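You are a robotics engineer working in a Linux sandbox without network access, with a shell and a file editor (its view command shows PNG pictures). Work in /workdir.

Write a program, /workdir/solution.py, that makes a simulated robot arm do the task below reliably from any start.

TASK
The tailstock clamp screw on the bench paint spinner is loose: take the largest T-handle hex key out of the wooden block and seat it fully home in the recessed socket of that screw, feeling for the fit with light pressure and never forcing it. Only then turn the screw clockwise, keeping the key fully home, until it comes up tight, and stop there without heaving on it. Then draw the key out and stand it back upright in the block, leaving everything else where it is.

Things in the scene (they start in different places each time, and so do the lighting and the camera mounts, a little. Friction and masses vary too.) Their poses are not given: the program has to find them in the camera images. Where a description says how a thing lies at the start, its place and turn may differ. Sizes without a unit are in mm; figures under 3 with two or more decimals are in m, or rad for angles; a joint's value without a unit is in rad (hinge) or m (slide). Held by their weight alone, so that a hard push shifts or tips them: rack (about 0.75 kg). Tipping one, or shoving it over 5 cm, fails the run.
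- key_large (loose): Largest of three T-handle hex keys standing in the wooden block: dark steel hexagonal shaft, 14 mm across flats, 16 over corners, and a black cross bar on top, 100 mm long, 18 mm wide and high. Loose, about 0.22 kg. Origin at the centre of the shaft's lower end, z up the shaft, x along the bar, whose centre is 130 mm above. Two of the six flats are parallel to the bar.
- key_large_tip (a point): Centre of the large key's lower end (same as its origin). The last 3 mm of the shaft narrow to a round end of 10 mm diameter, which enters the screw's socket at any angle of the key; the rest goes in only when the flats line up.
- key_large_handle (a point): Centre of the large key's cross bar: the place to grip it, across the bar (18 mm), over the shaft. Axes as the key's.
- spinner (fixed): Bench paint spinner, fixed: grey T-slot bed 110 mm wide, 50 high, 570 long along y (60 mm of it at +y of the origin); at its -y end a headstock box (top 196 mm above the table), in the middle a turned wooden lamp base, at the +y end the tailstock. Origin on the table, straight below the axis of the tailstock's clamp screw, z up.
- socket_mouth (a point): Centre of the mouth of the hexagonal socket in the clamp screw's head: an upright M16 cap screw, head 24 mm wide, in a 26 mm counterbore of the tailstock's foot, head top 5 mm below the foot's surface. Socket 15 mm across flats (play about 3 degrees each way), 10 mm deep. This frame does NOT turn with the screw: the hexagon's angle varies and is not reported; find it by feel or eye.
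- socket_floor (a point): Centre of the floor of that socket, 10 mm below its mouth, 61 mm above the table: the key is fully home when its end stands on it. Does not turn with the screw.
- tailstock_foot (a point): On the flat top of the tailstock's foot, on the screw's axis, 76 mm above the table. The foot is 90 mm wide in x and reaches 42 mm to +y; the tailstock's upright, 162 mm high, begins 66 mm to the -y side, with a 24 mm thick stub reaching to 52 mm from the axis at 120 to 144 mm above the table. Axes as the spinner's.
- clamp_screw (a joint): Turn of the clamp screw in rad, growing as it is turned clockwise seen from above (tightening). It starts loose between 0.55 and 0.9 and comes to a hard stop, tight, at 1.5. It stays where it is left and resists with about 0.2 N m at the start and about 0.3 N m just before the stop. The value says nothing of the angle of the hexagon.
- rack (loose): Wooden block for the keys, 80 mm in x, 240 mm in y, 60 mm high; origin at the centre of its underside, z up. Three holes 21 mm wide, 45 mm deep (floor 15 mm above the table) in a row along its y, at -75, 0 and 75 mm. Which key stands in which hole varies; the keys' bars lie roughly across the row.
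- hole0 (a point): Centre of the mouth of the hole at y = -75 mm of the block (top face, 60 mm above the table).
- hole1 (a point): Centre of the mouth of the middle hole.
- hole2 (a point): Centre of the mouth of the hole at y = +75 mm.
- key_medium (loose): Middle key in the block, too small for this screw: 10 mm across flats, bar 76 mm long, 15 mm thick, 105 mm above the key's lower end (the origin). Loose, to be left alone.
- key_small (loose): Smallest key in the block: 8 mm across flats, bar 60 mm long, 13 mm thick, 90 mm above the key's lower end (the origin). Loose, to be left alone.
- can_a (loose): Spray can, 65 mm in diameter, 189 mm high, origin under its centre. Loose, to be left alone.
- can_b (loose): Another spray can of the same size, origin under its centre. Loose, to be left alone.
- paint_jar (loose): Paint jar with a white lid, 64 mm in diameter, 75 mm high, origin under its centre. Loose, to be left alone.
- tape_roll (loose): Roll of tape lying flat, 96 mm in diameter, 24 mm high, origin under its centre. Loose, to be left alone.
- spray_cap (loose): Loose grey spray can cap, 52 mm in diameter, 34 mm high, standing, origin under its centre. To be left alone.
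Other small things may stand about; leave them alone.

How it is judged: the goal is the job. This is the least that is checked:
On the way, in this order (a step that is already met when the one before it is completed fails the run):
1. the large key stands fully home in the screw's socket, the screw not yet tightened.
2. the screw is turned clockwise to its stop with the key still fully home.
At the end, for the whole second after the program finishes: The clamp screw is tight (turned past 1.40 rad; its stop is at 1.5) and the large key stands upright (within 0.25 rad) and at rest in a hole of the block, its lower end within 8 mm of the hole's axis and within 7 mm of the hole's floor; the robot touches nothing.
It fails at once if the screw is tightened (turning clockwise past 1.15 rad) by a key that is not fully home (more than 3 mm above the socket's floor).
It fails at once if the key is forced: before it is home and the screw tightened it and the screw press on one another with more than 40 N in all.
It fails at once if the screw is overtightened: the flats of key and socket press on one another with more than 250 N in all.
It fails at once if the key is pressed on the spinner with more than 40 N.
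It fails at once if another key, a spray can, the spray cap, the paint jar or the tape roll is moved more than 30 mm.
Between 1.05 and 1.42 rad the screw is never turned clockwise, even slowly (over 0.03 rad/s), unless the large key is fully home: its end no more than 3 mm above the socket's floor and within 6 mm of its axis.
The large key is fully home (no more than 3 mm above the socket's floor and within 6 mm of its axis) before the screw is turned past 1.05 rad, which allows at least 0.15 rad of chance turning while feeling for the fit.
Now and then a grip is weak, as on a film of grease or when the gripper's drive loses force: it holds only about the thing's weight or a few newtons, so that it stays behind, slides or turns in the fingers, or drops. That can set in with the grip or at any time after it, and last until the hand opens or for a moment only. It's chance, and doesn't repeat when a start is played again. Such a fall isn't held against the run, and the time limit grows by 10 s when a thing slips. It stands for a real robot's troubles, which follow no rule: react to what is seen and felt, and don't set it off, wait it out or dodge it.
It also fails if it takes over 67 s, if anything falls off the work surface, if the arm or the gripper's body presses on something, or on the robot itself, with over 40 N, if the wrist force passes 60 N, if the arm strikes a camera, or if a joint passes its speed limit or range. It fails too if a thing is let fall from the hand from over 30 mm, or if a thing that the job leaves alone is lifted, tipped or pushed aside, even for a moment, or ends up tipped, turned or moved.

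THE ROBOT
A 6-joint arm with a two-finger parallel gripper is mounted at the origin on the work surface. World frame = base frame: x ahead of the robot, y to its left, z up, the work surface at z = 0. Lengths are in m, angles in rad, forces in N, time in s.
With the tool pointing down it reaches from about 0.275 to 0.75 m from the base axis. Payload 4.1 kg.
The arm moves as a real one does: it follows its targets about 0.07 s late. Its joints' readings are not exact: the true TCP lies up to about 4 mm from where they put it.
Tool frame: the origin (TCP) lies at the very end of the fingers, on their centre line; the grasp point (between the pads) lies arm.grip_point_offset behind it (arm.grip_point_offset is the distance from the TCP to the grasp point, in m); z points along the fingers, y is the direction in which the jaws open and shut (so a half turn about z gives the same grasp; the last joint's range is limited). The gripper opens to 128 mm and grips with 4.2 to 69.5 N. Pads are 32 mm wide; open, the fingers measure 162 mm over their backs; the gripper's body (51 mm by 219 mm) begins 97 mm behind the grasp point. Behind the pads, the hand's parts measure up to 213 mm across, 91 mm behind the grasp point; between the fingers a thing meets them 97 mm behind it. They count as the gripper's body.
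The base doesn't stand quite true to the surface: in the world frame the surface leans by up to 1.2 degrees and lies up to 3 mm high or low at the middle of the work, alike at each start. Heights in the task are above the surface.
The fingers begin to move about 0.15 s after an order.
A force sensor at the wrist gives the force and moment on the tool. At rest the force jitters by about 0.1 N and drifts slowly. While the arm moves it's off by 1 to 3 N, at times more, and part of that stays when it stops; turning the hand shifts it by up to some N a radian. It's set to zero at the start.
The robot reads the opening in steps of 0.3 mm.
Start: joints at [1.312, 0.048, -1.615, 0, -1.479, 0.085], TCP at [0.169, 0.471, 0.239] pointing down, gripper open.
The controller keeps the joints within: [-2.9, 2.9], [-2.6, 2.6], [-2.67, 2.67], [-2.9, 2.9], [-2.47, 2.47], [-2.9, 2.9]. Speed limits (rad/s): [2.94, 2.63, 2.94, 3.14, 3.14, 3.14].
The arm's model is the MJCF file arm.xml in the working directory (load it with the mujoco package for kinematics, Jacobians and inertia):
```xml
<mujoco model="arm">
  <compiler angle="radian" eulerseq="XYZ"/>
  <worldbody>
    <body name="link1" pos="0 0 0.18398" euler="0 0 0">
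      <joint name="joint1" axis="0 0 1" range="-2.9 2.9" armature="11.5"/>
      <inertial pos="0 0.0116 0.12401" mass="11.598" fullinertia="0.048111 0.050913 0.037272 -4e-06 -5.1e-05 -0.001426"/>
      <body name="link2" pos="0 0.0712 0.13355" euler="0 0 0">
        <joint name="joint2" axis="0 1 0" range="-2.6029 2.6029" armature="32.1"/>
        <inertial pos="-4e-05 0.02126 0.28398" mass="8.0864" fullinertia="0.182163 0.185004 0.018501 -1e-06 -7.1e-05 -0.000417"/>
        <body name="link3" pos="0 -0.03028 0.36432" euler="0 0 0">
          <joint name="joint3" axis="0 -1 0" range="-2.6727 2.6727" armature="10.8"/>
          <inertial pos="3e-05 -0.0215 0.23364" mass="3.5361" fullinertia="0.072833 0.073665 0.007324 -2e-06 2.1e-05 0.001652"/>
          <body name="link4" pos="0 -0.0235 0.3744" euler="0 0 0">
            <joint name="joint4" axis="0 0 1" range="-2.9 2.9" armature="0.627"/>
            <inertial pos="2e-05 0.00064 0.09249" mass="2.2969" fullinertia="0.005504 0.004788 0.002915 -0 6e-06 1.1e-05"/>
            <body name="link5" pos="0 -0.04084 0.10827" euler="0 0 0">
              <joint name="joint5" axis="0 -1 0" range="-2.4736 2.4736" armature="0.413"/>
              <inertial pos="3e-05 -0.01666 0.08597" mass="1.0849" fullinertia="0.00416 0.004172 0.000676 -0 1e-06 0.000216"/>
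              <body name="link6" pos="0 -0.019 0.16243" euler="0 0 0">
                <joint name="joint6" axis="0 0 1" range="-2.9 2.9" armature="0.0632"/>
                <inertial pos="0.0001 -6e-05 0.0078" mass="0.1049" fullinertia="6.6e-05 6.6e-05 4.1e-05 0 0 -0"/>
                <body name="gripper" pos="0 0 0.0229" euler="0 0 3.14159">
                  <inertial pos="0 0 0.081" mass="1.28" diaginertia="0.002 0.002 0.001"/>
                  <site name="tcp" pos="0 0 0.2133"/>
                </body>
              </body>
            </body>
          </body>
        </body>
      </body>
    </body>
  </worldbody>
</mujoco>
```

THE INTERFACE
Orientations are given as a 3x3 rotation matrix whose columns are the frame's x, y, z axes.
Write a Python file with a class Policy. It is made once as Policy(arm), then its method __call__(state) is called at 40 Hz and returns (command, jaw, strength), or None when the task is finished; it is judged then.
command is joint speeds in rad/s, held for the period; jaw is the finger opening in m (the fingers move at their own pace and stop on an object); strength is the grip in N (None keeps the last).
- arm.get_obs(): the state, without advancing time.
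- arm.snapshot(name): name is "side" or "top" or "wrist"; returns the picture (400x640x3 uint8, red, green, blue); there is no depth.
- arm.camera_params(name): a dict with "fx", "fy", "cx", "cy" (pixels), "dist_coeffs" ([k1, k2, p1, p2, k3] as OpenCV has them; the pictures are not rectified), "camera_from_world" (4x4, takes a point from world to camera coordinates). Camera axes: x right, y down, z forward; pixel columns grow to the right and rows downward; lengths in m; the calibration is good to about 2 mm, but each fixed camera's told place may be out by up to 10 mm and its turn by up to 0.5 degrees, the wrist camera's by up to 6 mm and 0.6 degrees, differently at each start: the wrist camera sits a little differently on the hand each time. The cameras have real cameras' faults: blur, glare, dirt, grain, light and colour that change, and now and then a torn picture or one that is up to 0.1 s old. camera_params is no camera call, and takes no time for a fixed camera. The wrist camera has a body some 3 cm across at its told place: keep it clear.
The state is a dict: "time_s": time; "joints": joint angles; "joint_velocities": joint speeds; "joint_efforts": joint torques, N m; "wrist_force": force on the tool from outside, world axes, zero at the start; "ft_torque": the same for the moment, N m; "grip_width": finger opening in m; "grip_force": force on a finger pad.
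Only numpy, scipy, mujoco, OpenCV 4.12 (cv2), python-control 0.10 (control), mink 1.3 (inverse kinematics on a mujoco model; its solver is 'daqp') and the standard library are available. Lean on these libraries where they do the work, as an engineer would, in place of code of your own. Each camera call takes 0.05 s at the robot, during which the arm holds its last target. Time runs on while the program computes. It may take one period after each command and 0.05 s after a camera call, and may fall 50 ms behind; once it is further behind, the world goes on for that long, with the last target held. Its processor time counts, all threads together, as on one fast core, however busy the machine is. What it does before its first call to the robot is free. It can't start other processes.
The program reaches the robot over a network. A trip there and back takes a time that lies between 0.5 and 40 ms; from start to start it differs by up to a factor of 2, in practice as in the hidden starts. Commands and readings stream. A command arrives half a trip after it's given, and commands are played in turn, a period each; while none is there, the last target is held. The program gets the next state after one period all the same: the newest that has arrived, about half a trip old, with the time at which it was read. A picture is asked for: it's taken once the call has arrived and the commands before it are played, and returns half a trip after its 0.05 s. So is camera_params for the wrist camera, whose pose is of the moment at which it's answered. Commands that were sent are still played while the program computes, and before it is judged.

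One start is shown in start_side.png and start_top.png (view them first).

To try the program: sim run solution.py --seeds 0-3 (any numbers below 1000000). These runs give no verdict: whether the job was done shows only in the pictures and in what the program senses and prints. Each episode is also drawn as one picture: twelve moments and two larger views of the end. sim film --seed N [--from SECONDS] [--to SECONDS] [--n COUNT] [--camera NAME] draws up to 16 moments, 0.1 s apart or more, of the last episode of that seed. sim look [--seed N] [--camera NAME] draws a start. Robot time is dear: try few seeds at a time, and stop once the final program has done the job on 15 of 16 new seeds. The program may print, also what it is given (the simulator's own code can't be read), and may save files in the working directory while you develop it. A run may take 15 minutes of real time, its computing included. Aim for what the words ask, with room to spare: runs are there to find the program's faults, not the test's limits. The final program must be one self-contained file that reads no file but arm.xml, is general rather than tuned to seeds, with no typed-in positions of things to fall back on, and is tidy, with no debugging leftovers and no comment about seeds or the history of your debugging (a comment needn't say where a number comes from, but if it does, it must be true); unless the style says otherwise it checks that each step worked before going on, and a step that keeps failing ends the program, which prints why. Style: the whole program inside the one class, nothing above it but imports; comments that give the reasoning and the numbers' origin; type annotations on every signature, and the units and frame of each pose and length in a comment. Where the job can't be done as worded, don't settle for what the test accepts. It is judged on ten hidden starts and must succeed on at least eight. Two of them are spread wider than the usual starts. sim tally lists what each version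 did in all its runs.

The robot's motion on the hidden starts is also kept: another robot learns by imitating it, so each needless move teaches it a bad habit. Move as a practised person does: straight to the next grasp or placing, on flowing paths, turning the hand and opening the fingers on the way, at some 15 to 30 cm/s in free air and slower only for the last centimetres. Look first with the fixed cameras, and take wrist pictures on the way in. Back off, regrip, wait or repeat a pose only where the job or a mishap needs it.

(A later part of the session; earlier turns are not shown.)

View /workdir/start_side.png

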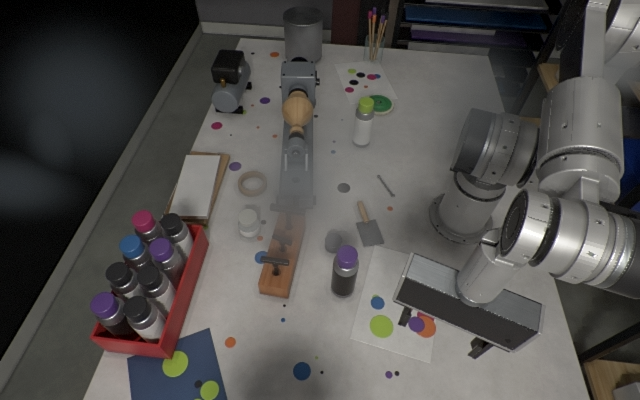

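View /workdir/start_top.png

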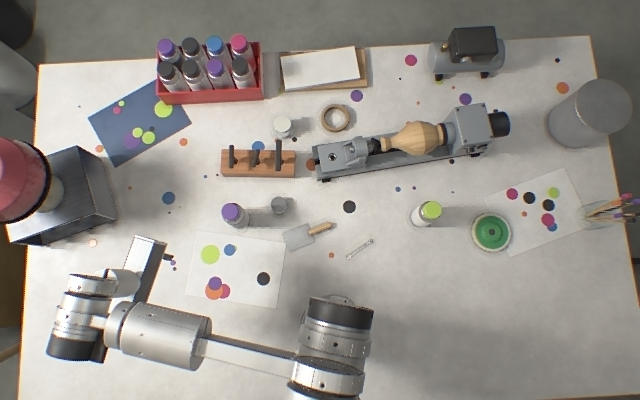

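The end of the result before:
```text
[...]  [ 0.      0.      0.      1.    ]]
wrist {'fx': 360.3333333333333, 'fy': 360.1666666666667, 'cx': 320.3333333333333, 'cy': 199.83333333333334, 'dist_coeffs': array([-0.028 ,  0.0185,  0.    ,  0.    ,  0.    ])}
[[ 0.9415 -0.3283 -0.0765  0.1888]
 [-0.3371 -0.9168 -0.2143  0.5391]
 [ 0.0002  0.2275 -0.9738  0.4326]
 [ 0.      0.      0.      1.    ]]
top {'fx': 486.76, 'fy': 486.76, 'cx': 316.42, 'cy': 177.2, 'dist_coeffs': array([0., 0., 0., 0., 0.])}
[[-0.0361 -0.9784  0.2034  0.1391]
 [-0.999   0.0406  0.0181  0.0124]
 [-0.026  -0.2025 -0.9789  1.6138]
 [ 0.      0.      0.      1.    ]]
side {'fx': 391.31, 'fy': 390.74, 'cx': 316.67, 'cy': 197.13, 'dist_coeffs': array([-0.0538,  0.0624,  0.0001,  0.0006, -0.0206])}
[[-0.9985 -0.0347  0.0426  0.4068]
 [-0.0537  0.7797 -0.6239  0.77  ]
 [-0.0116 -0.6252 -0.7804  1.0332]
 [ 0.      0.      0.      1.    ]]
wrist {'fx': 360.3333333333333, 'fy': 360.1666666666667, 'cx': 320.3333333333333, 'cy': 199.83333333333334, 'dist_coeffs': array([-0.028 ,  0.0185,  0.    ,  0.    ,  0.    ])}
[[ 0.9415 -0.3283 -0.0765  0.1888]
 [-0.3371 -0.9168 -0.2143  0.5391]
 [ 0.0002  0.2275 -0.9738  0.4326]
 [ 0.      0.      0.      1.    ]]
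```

```bash
cd /workdir; cat > k.py <<'E'
import mujoco,numpy as np,pickle,cv2
np.set_printoptions(precision=4,suppress=True,linewidth=150)
m=mujoco.MjModel.from_xml_path('arm.xml');D=mujoco.MjData(m)
def fk(q):
    D.qpos[:]=q;mujoco.mj_kinematics(m,D);T=np.eye(4);T[:3,:3]=D.site_xmat[0].reshape(3,3);T[:3,3]=D.site_xpos[0];return T
def back(p,uv,z):
    K=np.array([[p['fx'],0,p['cx']],[0,p['fy'],p['cy']],[0,0,1]])
    n=cv2.undistortPoints(np.array([[uv]],float),K,np.array(p['dist_coeffs']))[0,0]
    W=np.linalg.inv(p['camera_from_world']);r=W[:3,:3]@np.r_[n,1];return W[:3,3]+r*(z-W[2,3])/r[2]
E
python -c "
from k import *
d=pickle.load(open('data/start_2570426707.pkl','rb'))
T=fk(d['s']['joints']);print(T);print(np.linalg.inv(T)@np.linalg.inv(d['wrist'][1]['camera_from_world']))
print(back(d['top'][1],(351,163),.076),back(d['top'][1],(243,182),.06))
e=pickle.load(open('data/start_2819455736.pkl','rb'))
print(back(e['top'][1],(321,156),.076),back(e['top'][1],(214,206),.06))
a=cv2.resize(d['top'][0][110:230,190:550],None,fx=4,fy=4,interpolation=cv2.INTER_CUBIC)
b=cv2.resize(e['top'][0][70:240,150:510],None,fx=4,fy=4,interpolation=cv2.INTER_CUBIC)
cv2.imwrite('m.png',np.vstack([a,b])[...,::-1])
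cv2.imwrite('m2.png',np.hstack([cv2.resize(x['side'][0][50:350,220:400],None,fx=4,fy=4,interpolation=cv2.INTER_CUBIC) for x in (d,e)])[...,::-1])
"
```

View /workdir/m.png

View /workdir/m2.png

```text
[[ 0.3371  0.9415 -0.0004  0.1684]
 [ 0.9415 -0.3371 -0.0011  0.4702]
 [-0.0011  0.     -1.      0.238 ]
 [ 0.      0.      0.      1.    ]]
[[-0.     -0.974  -0.2264  0.0715]
 [ 1.     -0.      0.0002 -0.004 ]
 [-0.0002 -0.2264  0.974  -0.1947]
 [ 0.      0.      0.      1.    ]]
[ 0.5129 -0.0914  0.076 ] [0.4637 0.2573 0.06  ]
[0.5284 0.0234 0.076 ] [0.3805 0.3762 0.06  ]
```

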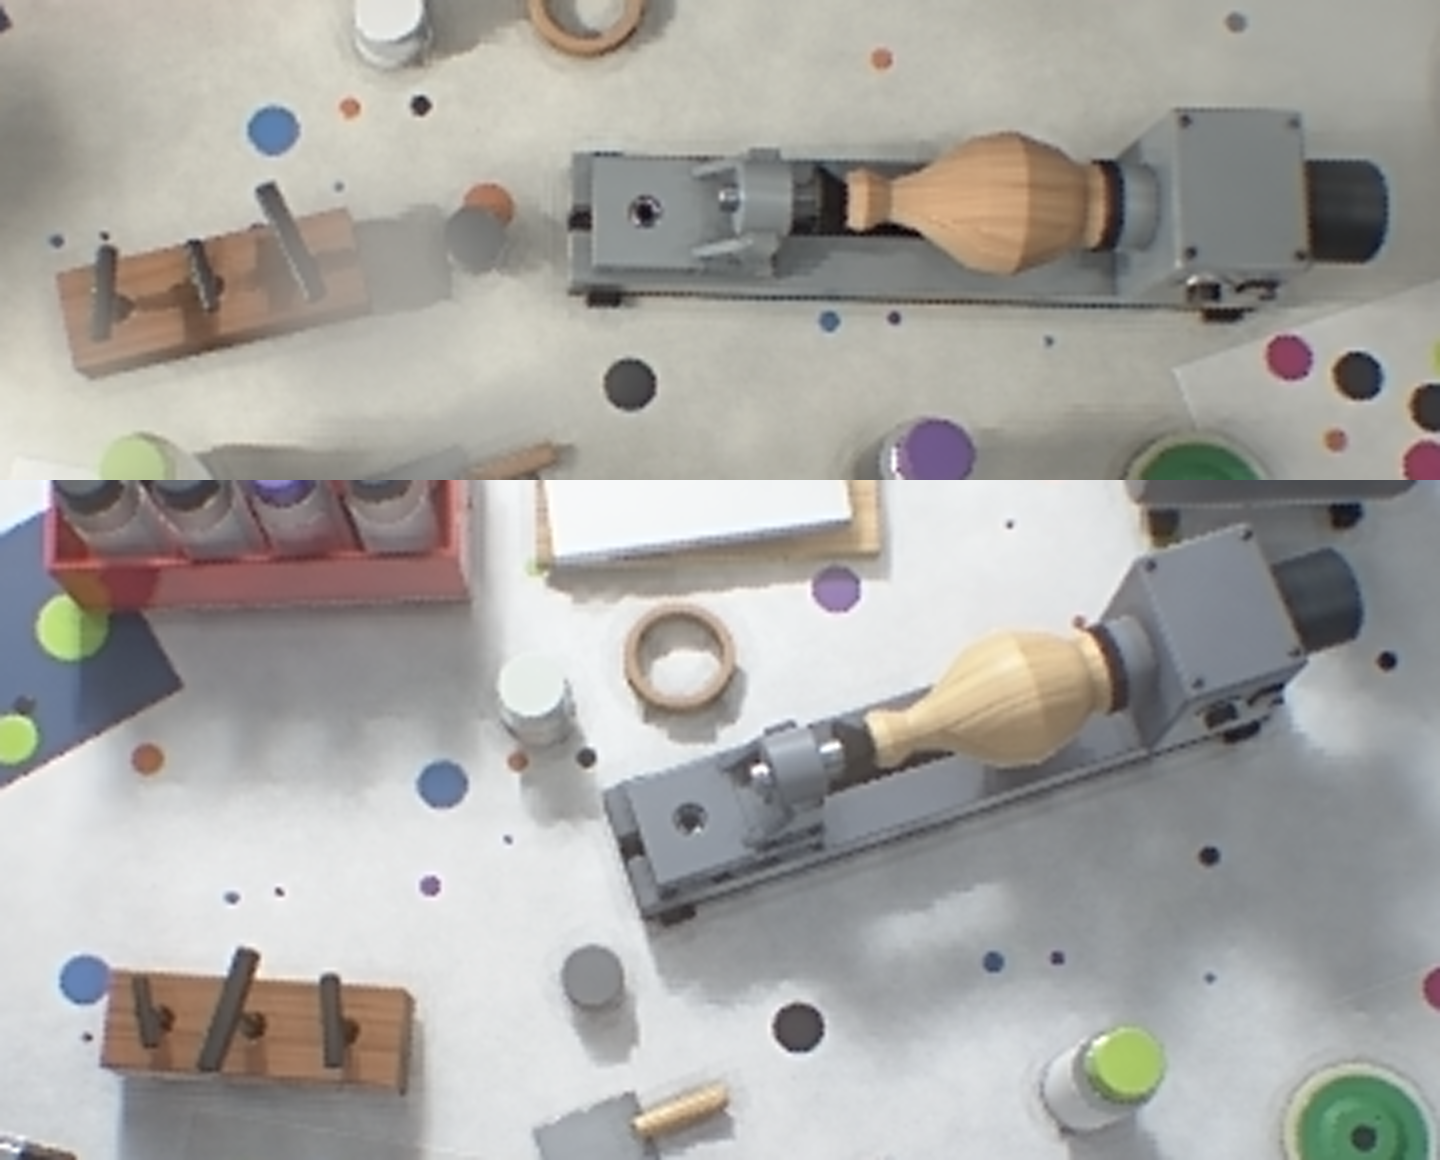

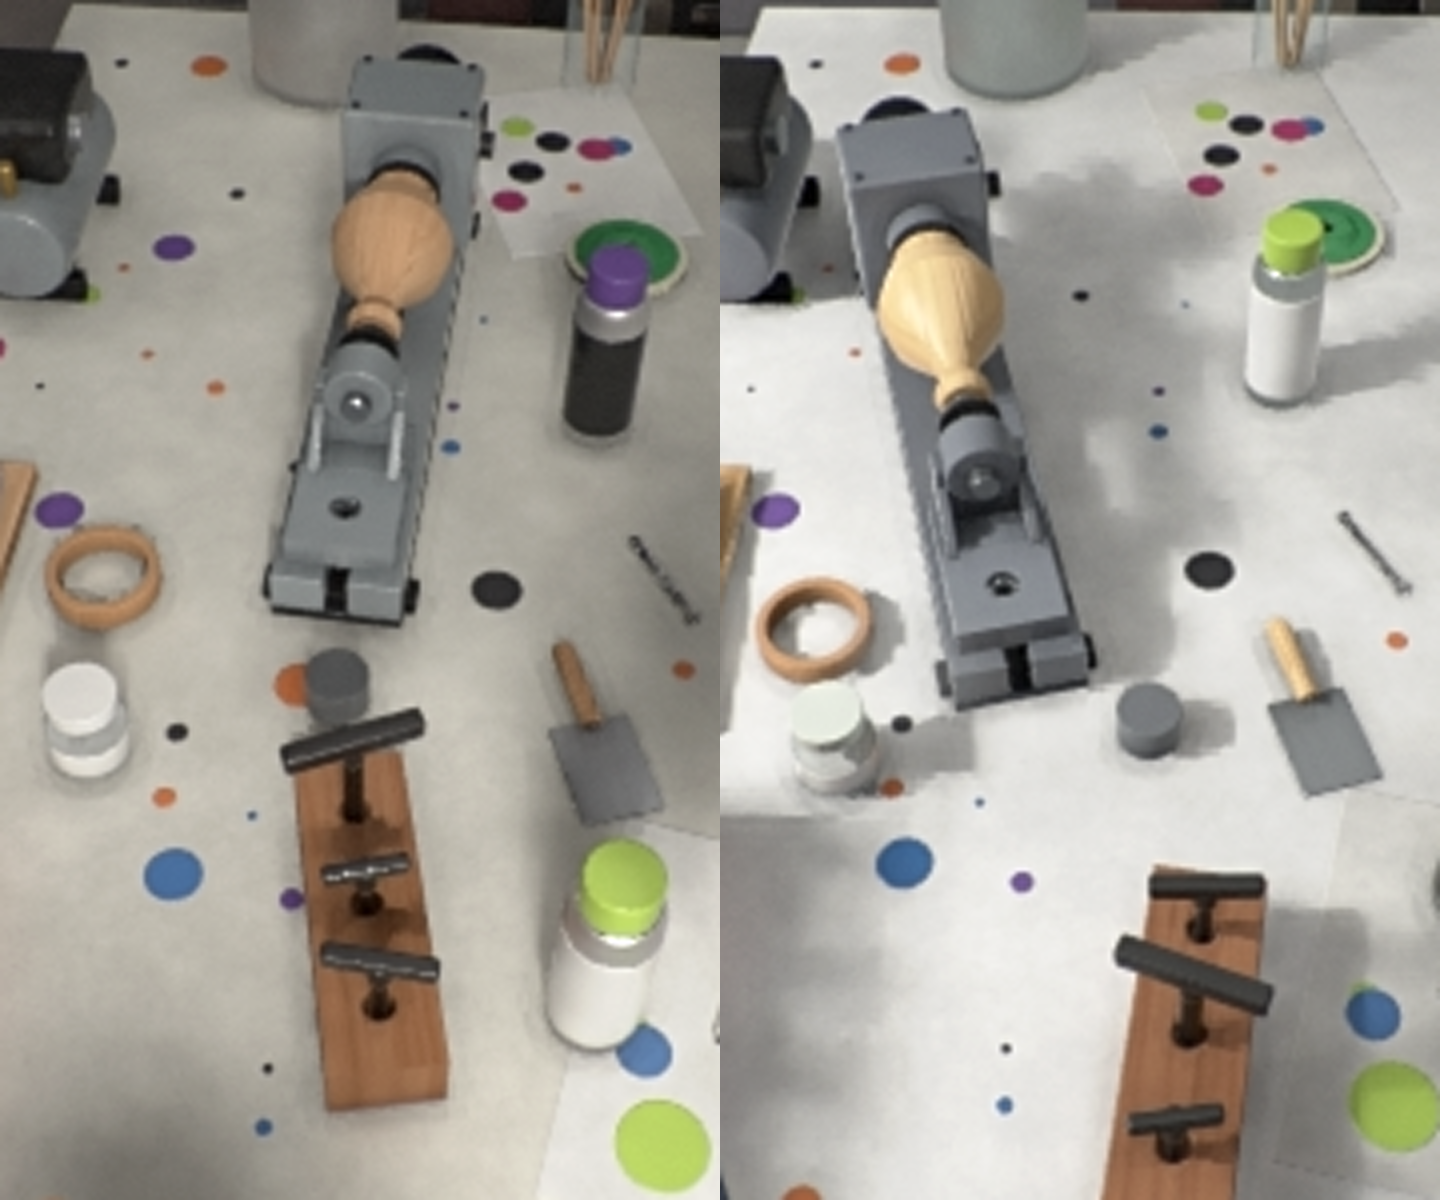

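```bash
cd /workdir; python -c "
from k import *
d=pickle.load(open('data/start_2570426707.pkl','rb'))
for uv in ((256.2,156.2),(268.2,184.2)): print(back(d['top'][1],uv,.145))
for uv in ((220+285/4,50+760/4),(220+422/4,50+720/4)): print(back(d['side'][1],uv,.145))
print(back(d['side'][1],(220+344/4,50+506/4),.076))
"
cat > probe1.py <<'E'
import numpy as np, pickle, mujoco, cv2
class Policy:
    def __init__(self, arm):
        self.arm=arm; self.m=mujoco.MjModel.from_xml_path('arm.xml'); self.d=mujoco.MjData(self.m); self.g=None; self.log=[]; self.pics=[]; self.jaw=.128; self.st=30
    def fk(self,q):
        self.d.qpos[:]=q; mujoco.mj_kinematics(self.m,self.d); mujoco.mj_comPos(self.m,self.d)
        return self.d.site_xpos[0].copy(), self.d.site_xmat[0].reshape(3,3).copy()
    def step(self,p,yaw):
        c,s=np.cos(yaw),np.sin(yaw); R=np.array([[c,s,0],[s,-c,0],[0,0,-1]]); q=self.q.copy(); J=np.zeros((6,6))
        for _ in range(3):
            pp,RR=self.fk(q); mujoco.mj_jacSite(self.m,self.d,J[:3],J[3:],0)
            q+=np.linalg.solve(J,np.r_[p-pp,.5*sum(np.cross(RR[:,i],R[:,i]) for i in range(3))])
        v=(q-self.q)*40; self.q=q; self.p=np.array(p); self.yaw=yaw
        return v
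    def move(self,p,yaw,T):
        p0,y0=self.p,self.yaw; n=int(T*40)
        for i in range(1,n+1):
            u=i/n; u=u**3*(10-15*u+6*u*u); yield self.step(p0+(np.array(p)-p0)*u,y0+(yaw-y0)*u)
    def wait(self,T):
        yield from self.move(self.p,self.yaw,T)
    def snap(self,n='wrist'):
        t0=self.arm.get_obs(); im=self.arm.snapshot(n); o=self.arm.get_obs(); cp=self.arm.camera_params(n)
        self.pics.append(dict(n=n,im=im,cp=cp,o0=t0,o=o,o2=self.arm.get_obs()))
    def touch(self):
        yield from self.wait(.2)
        f0=self.s['wrist_force'][2]
        for i in range(160):
            yield self.step(self.p-[0,0,.012/40],self.yaw)
            if self.s['wrist_force'][2]-f0>2.5: break
        print('touch',self.fk(self.s['joints'])[0],self.s['time_s'])
        yield from self.move(self.p+[0,0,.01],self.yaw,.2)
    def run(self):
        self.q=self.s['joints'].copy(); self.p,R=self.fk(self.q); self.yaw=np.arctan2(R[1,0],R[0,0])
        self.snap(); self.jaw=.06
        for i,v in enumerate(self.move([.48,.19,.26],.4,1.8)):
            yield v
            if i in(45,58): self.snap()
        yield from self.wait(.2); self.snap()
        yield from self.move([.48,.19,.18],.4,.7)
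        yield from self.wait(.2); self.snap(); self.snap('side'); self.snap('top')
        self.jaw=.018
        yield from self.move([.45,-.09,.23],0,1.5)
        yield from self.wait(.2); self.snap()
        yield from self.move([.51,-.04,.22],0,.7)
        yield from self.wait(.2); self.snap()
        yield from self.move([.51,-.09,.21],0,.6)
        yield from self.wait(.2); self.snap(); self.snap('side'); self.snap('top')
        yield from self.move([.45,-.05,.12],0,1)
        yield from self.wait(.2); self.snap()
    def __call__(self, s):
        self.s=s
        if self.g is None: self.g=self.run()
        v=next(self.g,None)
        self.log.append((s,self.q.copy()))
        if v is None:
            pickle.dump((self.log,self.pics),open('data/probe1.pk','wb')); return None
        return v,self.jaw,self.st
E
sim run probe1.py --seeds 0; python -c "
from k import *
L,P=pickle.load(open('data/probe1.pk','rb'))
for p in P: print(p['n'],p['o0']['time_s'],p['o']['time_s'],p['o2']['time_s'],p['o']['grip_width'],(np.linalg.inv(fk(p['o2']['joints']))@np.linalg.inv(p['cp']['camera_from_world']))[:3,3])
I=[p['im'] for p in P]; I+=[I[0]*0]*(15-len(I))
cv2.imwrite('m.png',np.vstack([np.hstack(I[i:i+3]) for i in range(0,15,3)])[...,::-1])
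import matplotlib.pyplot as plt
t=[s['time_s'] for s,q in L];f,a=plt.subplots(5,figsize=(14,12))
a[0].plot(t,[q-s['joints'] for s,q in L]);a[1].plot(t,[s['wrist_force'] for s,q in L]);a[2].plot(t,[s['ft_torque'] for s,q in L]);a[3].plot(t,[s['grip_width'] for s,q in L]);a[4].plot(t,[s['joint_velocities'] for s,q in L],'.-');plt.savefig('m2.png')
print(L[-1][1]-L[-1][0]['joints'])
"
```

View /workdir/m.png

View /workdir/m2.png

```text
[0.5267 0.2028 0.145 ]
[0.4381 0.1663 0.145 ]
[0.5111 0.2064 0.145 ]
[0.424  0.1654 0.145 ]
[ 0.5042 -0.082   0.076 ]
seed 0: ran (9.53 s)
  peaks (forces smoothed over 0.04 s; joint_speed as a share of its limit): {'wrist_N': 4.16, 'joint_speed': 0.33}
seed 0 drawn, picture: /workdir/pics/film_3_0.png
1 run
wrist 0.0 0.05 0.0583 0.128366 [ 0.0715 -0.004  -0.1947]
wrist 1.2083 1.2583 1.2667 0.059858 [ 0.0715 -0.004  -0.1947]
wrist 1.5917 1.6417 1.65 0.059858 [ 0.0709 -0.0053 -0.1948]
wrist 2.175 2.225 2.2333 0.059858 [ 0.0715 -0.004  -0.1948]
wrist 3.1333 3.1833 3.1833 0.059858 [ 0.0715 -0.004  -0.1947]
side 3.1833 3.2417 3.2417 0.059858 [ 0.1557 -0.5493 -0.8339]
top 3.2417 3.2917 3.2917 0.059858 [-0.362   0.0503 -1.4145]
wrist 4.9917 5.05 5.05 0.017992 [ 0.0715 -0.004  -0.1947]
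wrist 5.95 6.0083 6.0083 0.017992 [ 0.0715 -0.004  -0.1947]
wrist 6.8083 6.8667 6.8667 0.017992 [ 0.0715 -0.004  -0.1947]
side 6.8667 6.9167 6.9167 0.017992 [-0.1012 -0.8455 -0.8065]
top 6.9167 6.975 6.975 0.017992 [-0.3459 -0.0906 -1.3848]
wrist 8.175 8.225 8.2333 0.017992 [ 0.0715 -0.004  -0.1947]
[-0.0006 -0.0006 -0.0039  0.     -0.0001  0.0001]
```

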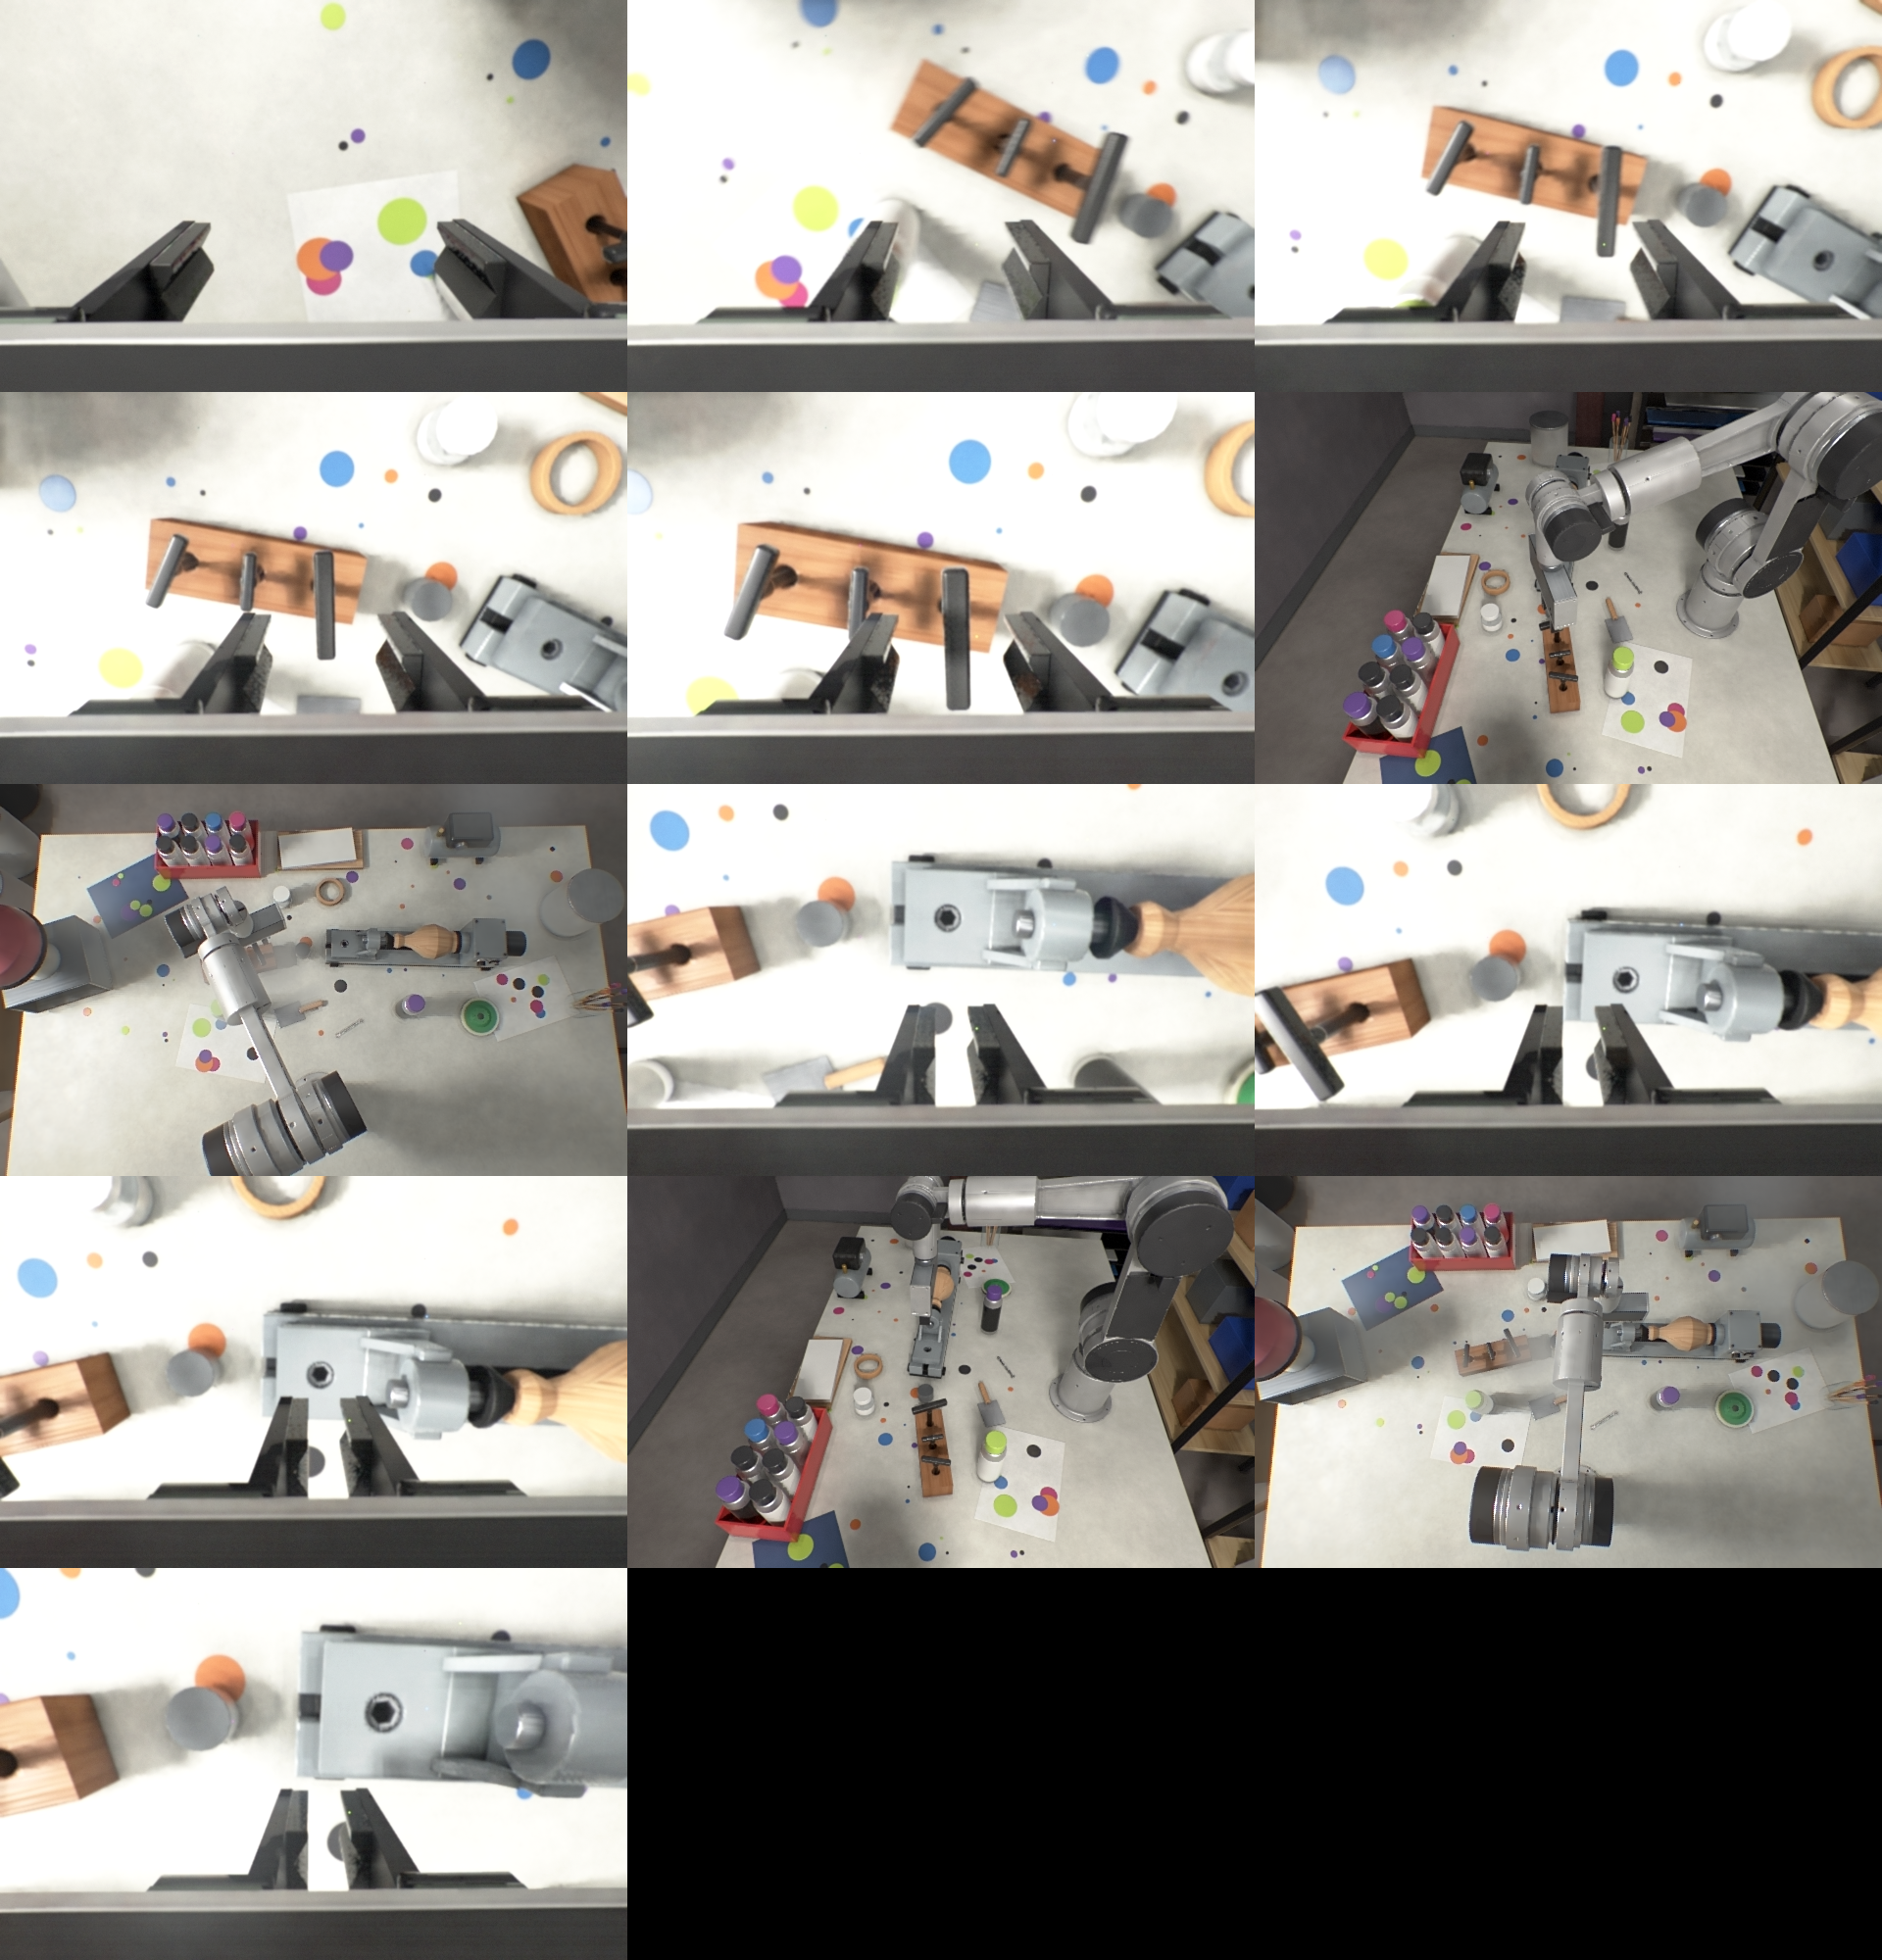

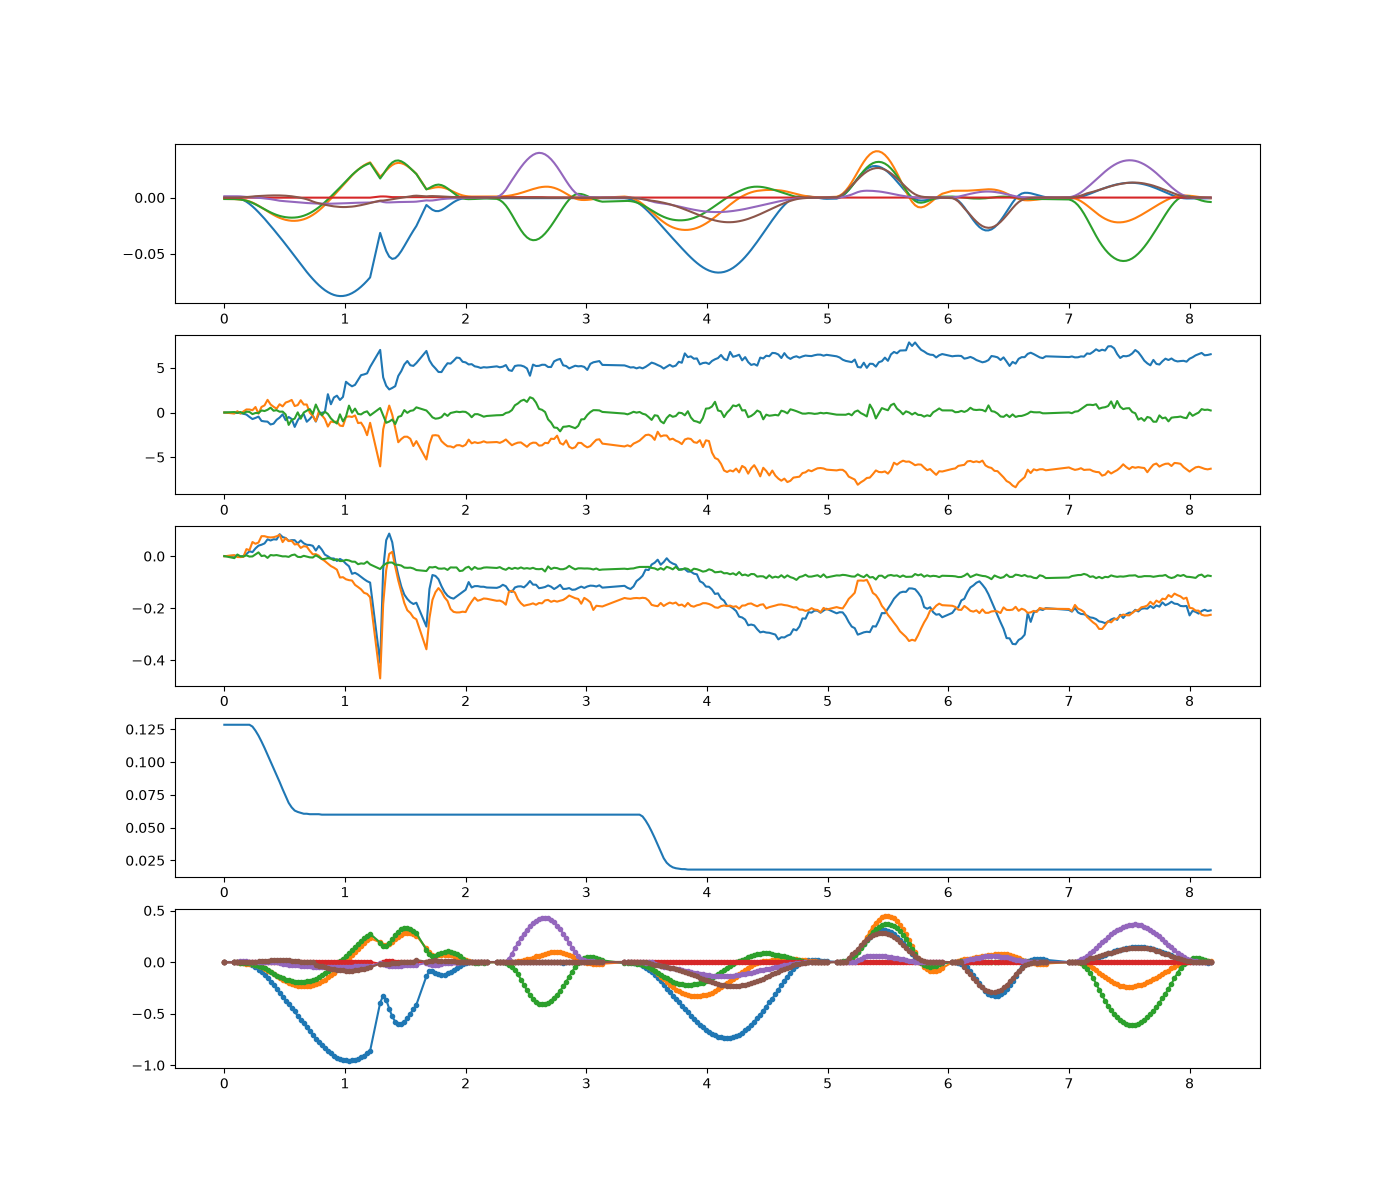

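```bash
cd /workdir; python -c "
from k import *
L,P=pickle.load(open('data/probe1.pk','rb'))
def z(i,x,y,w,h,f): return cv2.resize(P[i]['im'][y:y+h,x:x+w],None,fx=f,fy=f,interpolation=cv2.INTER_CUBIC)
a=np.hstack([z(4,230,160,200,180,4),z(12,230,160,200,180,4)])
b=np.hstack([z(7,307,115,40,40,10),z(8,357,178,40,40,10),z(9,306,182,40,40,10),z(3,541,241,40,40,10)])
c=z(0,120,210,400,140,4)
cv2.imwrite('m.png',np.vstack([a,b,c])[...,::-1])
import matplotlib.pyplot as plt
t=[s['time_s'] for s,q in L];f,a=plt.subplots(2,figsize=(16,10))
a[0].plot(t,[(fk(q)-fk(s['joints']))[:3,3]*1e3 for s,q in L],'.-');a[0].set_ylim(-5,5);a[0].grid()
a[1].plot(t[4:],[(L[i-4][1]-L[i][0]['joints'])*1e3 for i in range(4,len(L))],'.-');a[1].set_ylim(-10,10);a[1].grid();plt.tight_layout();plt.savefig('m2.png')
for p in P:
    if p['n']=='wrist': print((np.linalg.inv(fk(p['o2']['joints']))@np.linalg.inv(p['cp']['camera_from_world']))[:3,:3].ravel())
"
```

View /workdir/m.png

View /workdir/m2.png

```text
[ 0.     -0.974  -0.2264  1.     -0.      0.0002 -0.0002 -0.2264  0.974 ]
[ 0.     -0.974  -0.2264  1.     -0.      0.0002 -0.0002 -0.2264  0.974 ]
[ 0.0022 -0.9741 -0.2263  1.      0.0022  0.0007 -0.0001 -0.2263  0.9741]
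[ 0.     -0.974  -0.2264  1.     -0.      0.0002 -0.0002 -0.2264  0.974 ]
[ 0.     -0.974  -0.2264  1.     -0.      0.0002 -0.0002 -0.2264  0.974 ]
[ 0.     -0.974  -0.2264  1.     -0.      0.0002 -0.0002 -0.2264  0.974 ]
[ 0.     -0.974  -0.2264  1.     -0.      0.0002 -0.0002 -0.2264  0.974 ]
[ 0.     -0.974  -0.2264  1.     -0.      0.0002 -0.0002 -0.2264  0.974 ]
[ 0.     -0.974  -0.2264  1.     -0.      0.0002 -0.0002 -0.2264  0.974 ]
```

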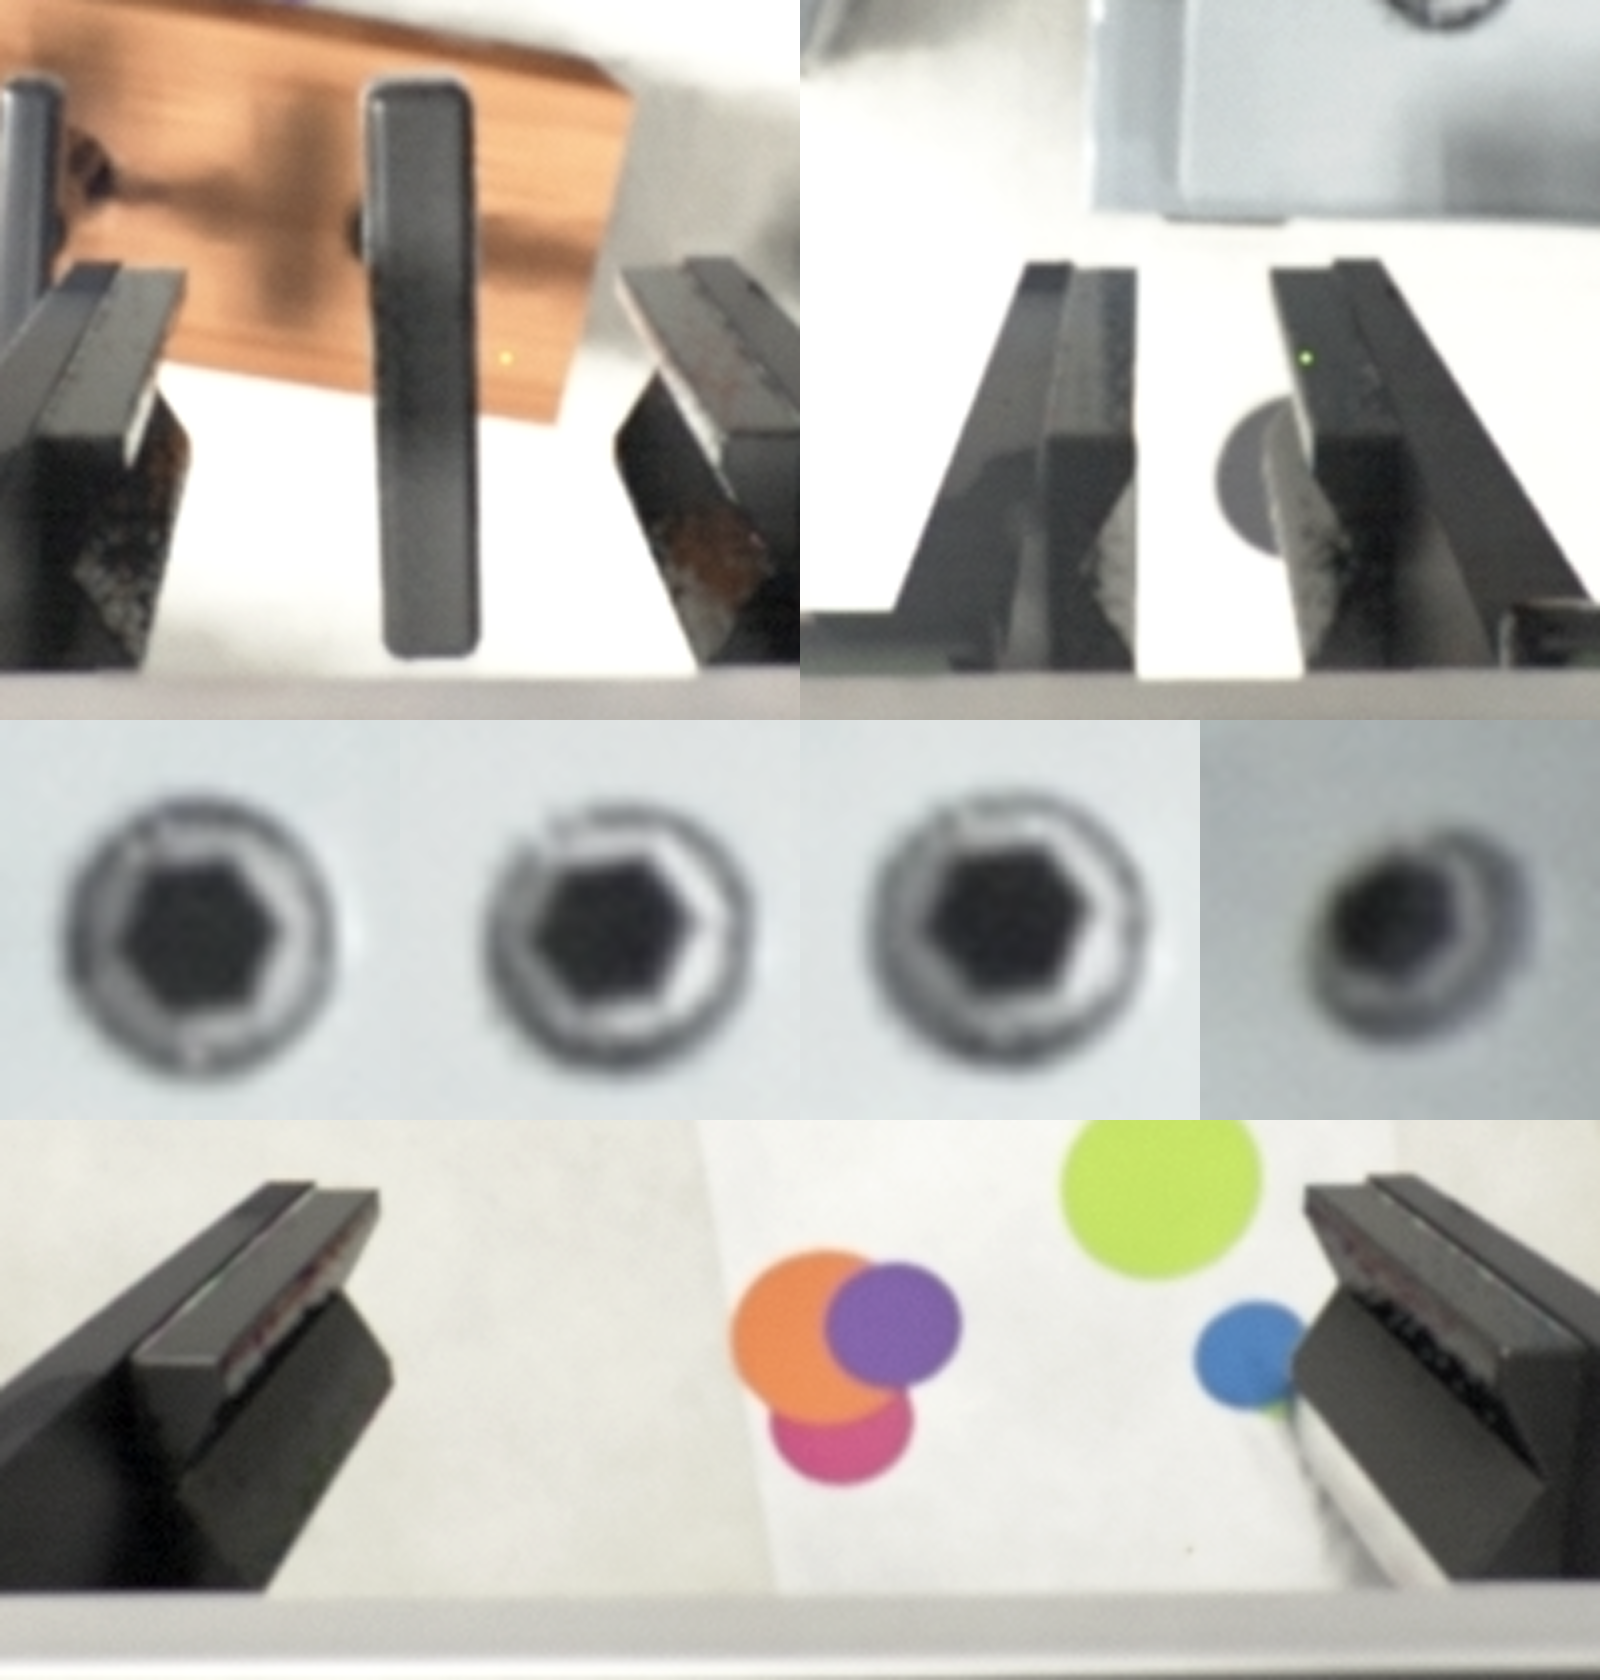

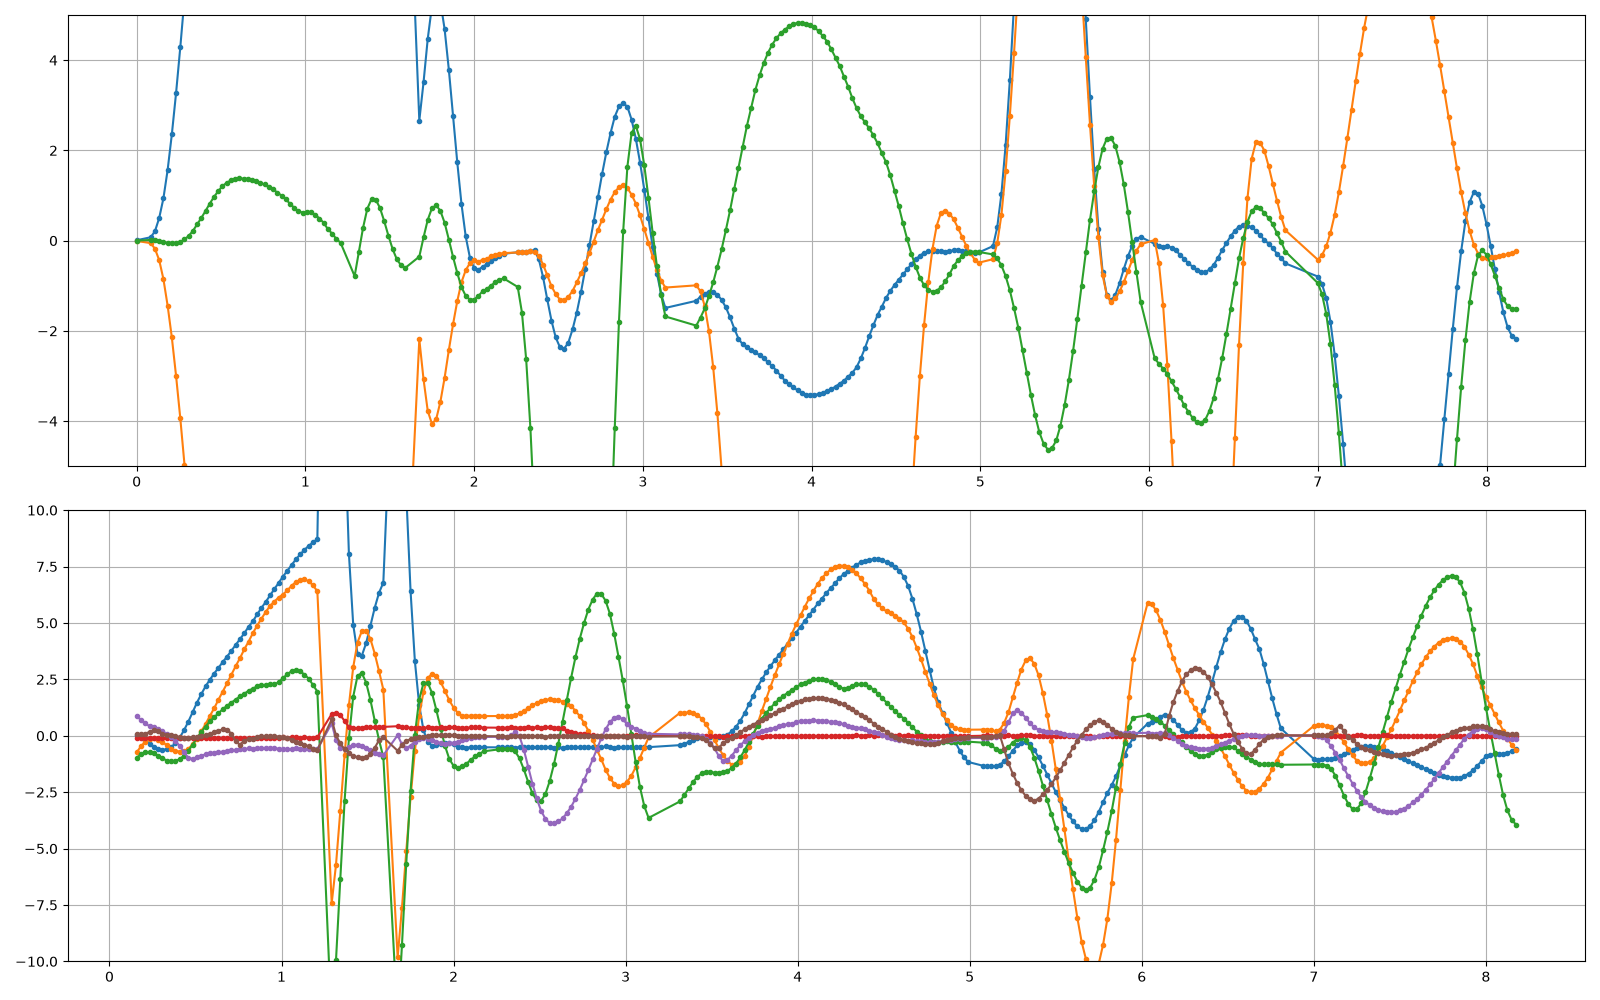

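```bash
cd /workdir; cat > ba.py <<'E'
from k import *
from scipy.optimize import least_squares
from scipy.spatial.transform import Rotation as Ro
def pose(v):
    T=np.eye(4);T[:3,:3]=Ro.from_rotvec(v[3:6]).as_matrix();T[:3,3]=v[:3];return T
def spots(im):
    out=[]
    g=im.min(2).astype(np.float32); bg=cv2.morphologyEx(cv2.GaussianBlur(g,(0,0),1.5),cv2.MORPH_CLOSE,np.ones((61,61)))
    n,l,st,c=cv2.connectedComponentsWithStats((g<.72*bg).astype(np.uint8))
    for i in range(1,n):
        x,y,w,h,a=st[i]
        if a<20 or a>2500 or x<3 or y<3 or x+w>637 or y+h>325: continue
        ys,xs=np.nonzero(l==i);C=np.cov(xs,ys);e=np.linalg.eigvalsh(C)
        if a/(4*np.pi*np.sqrt(e.prod()))>.985-2/a and e[1]/e[0]<1.7 and (a<500 or np.ptp(im[ys,xs].mean(0))>40): out.append(c[i])
    return out
def ba(W,C0,sig=(.01,.01,1e-5,.1,.1,.1),v=True):
    cp=W[0][2];K=np.array([[cp['fx'],0,cp['cx']],[0,cp['fy'],cp['cy']],[0,0,1]]);dist=cp['dist_coeffs']
    X=[];O=[]
    for j,(im,T,_) in enumerate(W):
        for uv in spots(im):
            p=back(dict(cp,camera_from_world=np.linalg.inv(T@C0)),uv,0)
            d=[np.linalg.norm(p-x) for x in X]
            if d and min(d)<.013: i=int(np.argmin(d))
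            else: X.append(p);i=len(X)-1
            O.append((j,i,uv))
    cnt=np.bincount([o[1] for o in O]);O=[o for o in O if cnt[o[1]]>1]
    J=np.array([o[0] for o in O]);ids,I=np.unique([o[1] for o in O],return_inverse=True);U=np.array([o[2] for o in O]);X=np.array(X)[ids]
    def res(x):
        C=pose(x[:6]);C[:3,:3]=C[:3,:3]@C0[:3,:3];C[:3,3]+=C0[:3,3]
        P=x[10:].reshape(-1,2);P=np.c_[P,x[6]+(P-[.5,0])@x[7:9],np.ones(len(P))]
        M=np.array([np.linalg.inv(w[1]@C) for w in W]);pc=np.einsum('nij,nj->ni',M[J],P[I])[:,:3]
        K2=K.copy();K2[0,0]*=1+x[9];K2[1,1]*=1+x[9]
        uv=cv2.projectPoints(np.ascontiguousarray(pc),np.zeros(3),np.zeros(3),K2,dist)[0][:,0]
        return np.r_[(uv-U).ravel(),.3*x[:6]/sig,.3*x[9]/.005]
    r=least_squares(res,np.r_[np.zeros(10),X[:,:2].ravel()],loss='soft_l1',f_scale=.4,x_scale=.01)
    sd=np.sqrt(np.diag(np.linalg.pinv(r.jac.T@r.jac)))*.3
    if v: print(len(O),np.median(abs(r.fun)),'\n',r.x[:10]*1e3,'\n',sd[:10]*1e3)
    return r.x[:10]
if __name__=='__main__':
    L,P=pickle.load(open('data/probe1.pk','rb'))
    C0=np.linalg.inv(fk(P[0]['o2']['joints']))@np.linalg.inv(P[0]['cp']['camera_from_world'])
    ba([(P[i]['im'],fk(P[i]['o0']['joints']),P[i]['cp']) for i in (0,3,4,7,8,9,12)],C0)
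E
python ba.py
```

```text
21 0.06363597654103614 
 [  1.2982   0.6598   0.      -7.8842   7.7413   7.1319  11.5812 -45.8931   4.851    0.4193] 
 [ 2.9223  2.7329  0.01    2.7429  2.6965  3.0302  7.2773 54.1712 12.3735  4.6071]
```

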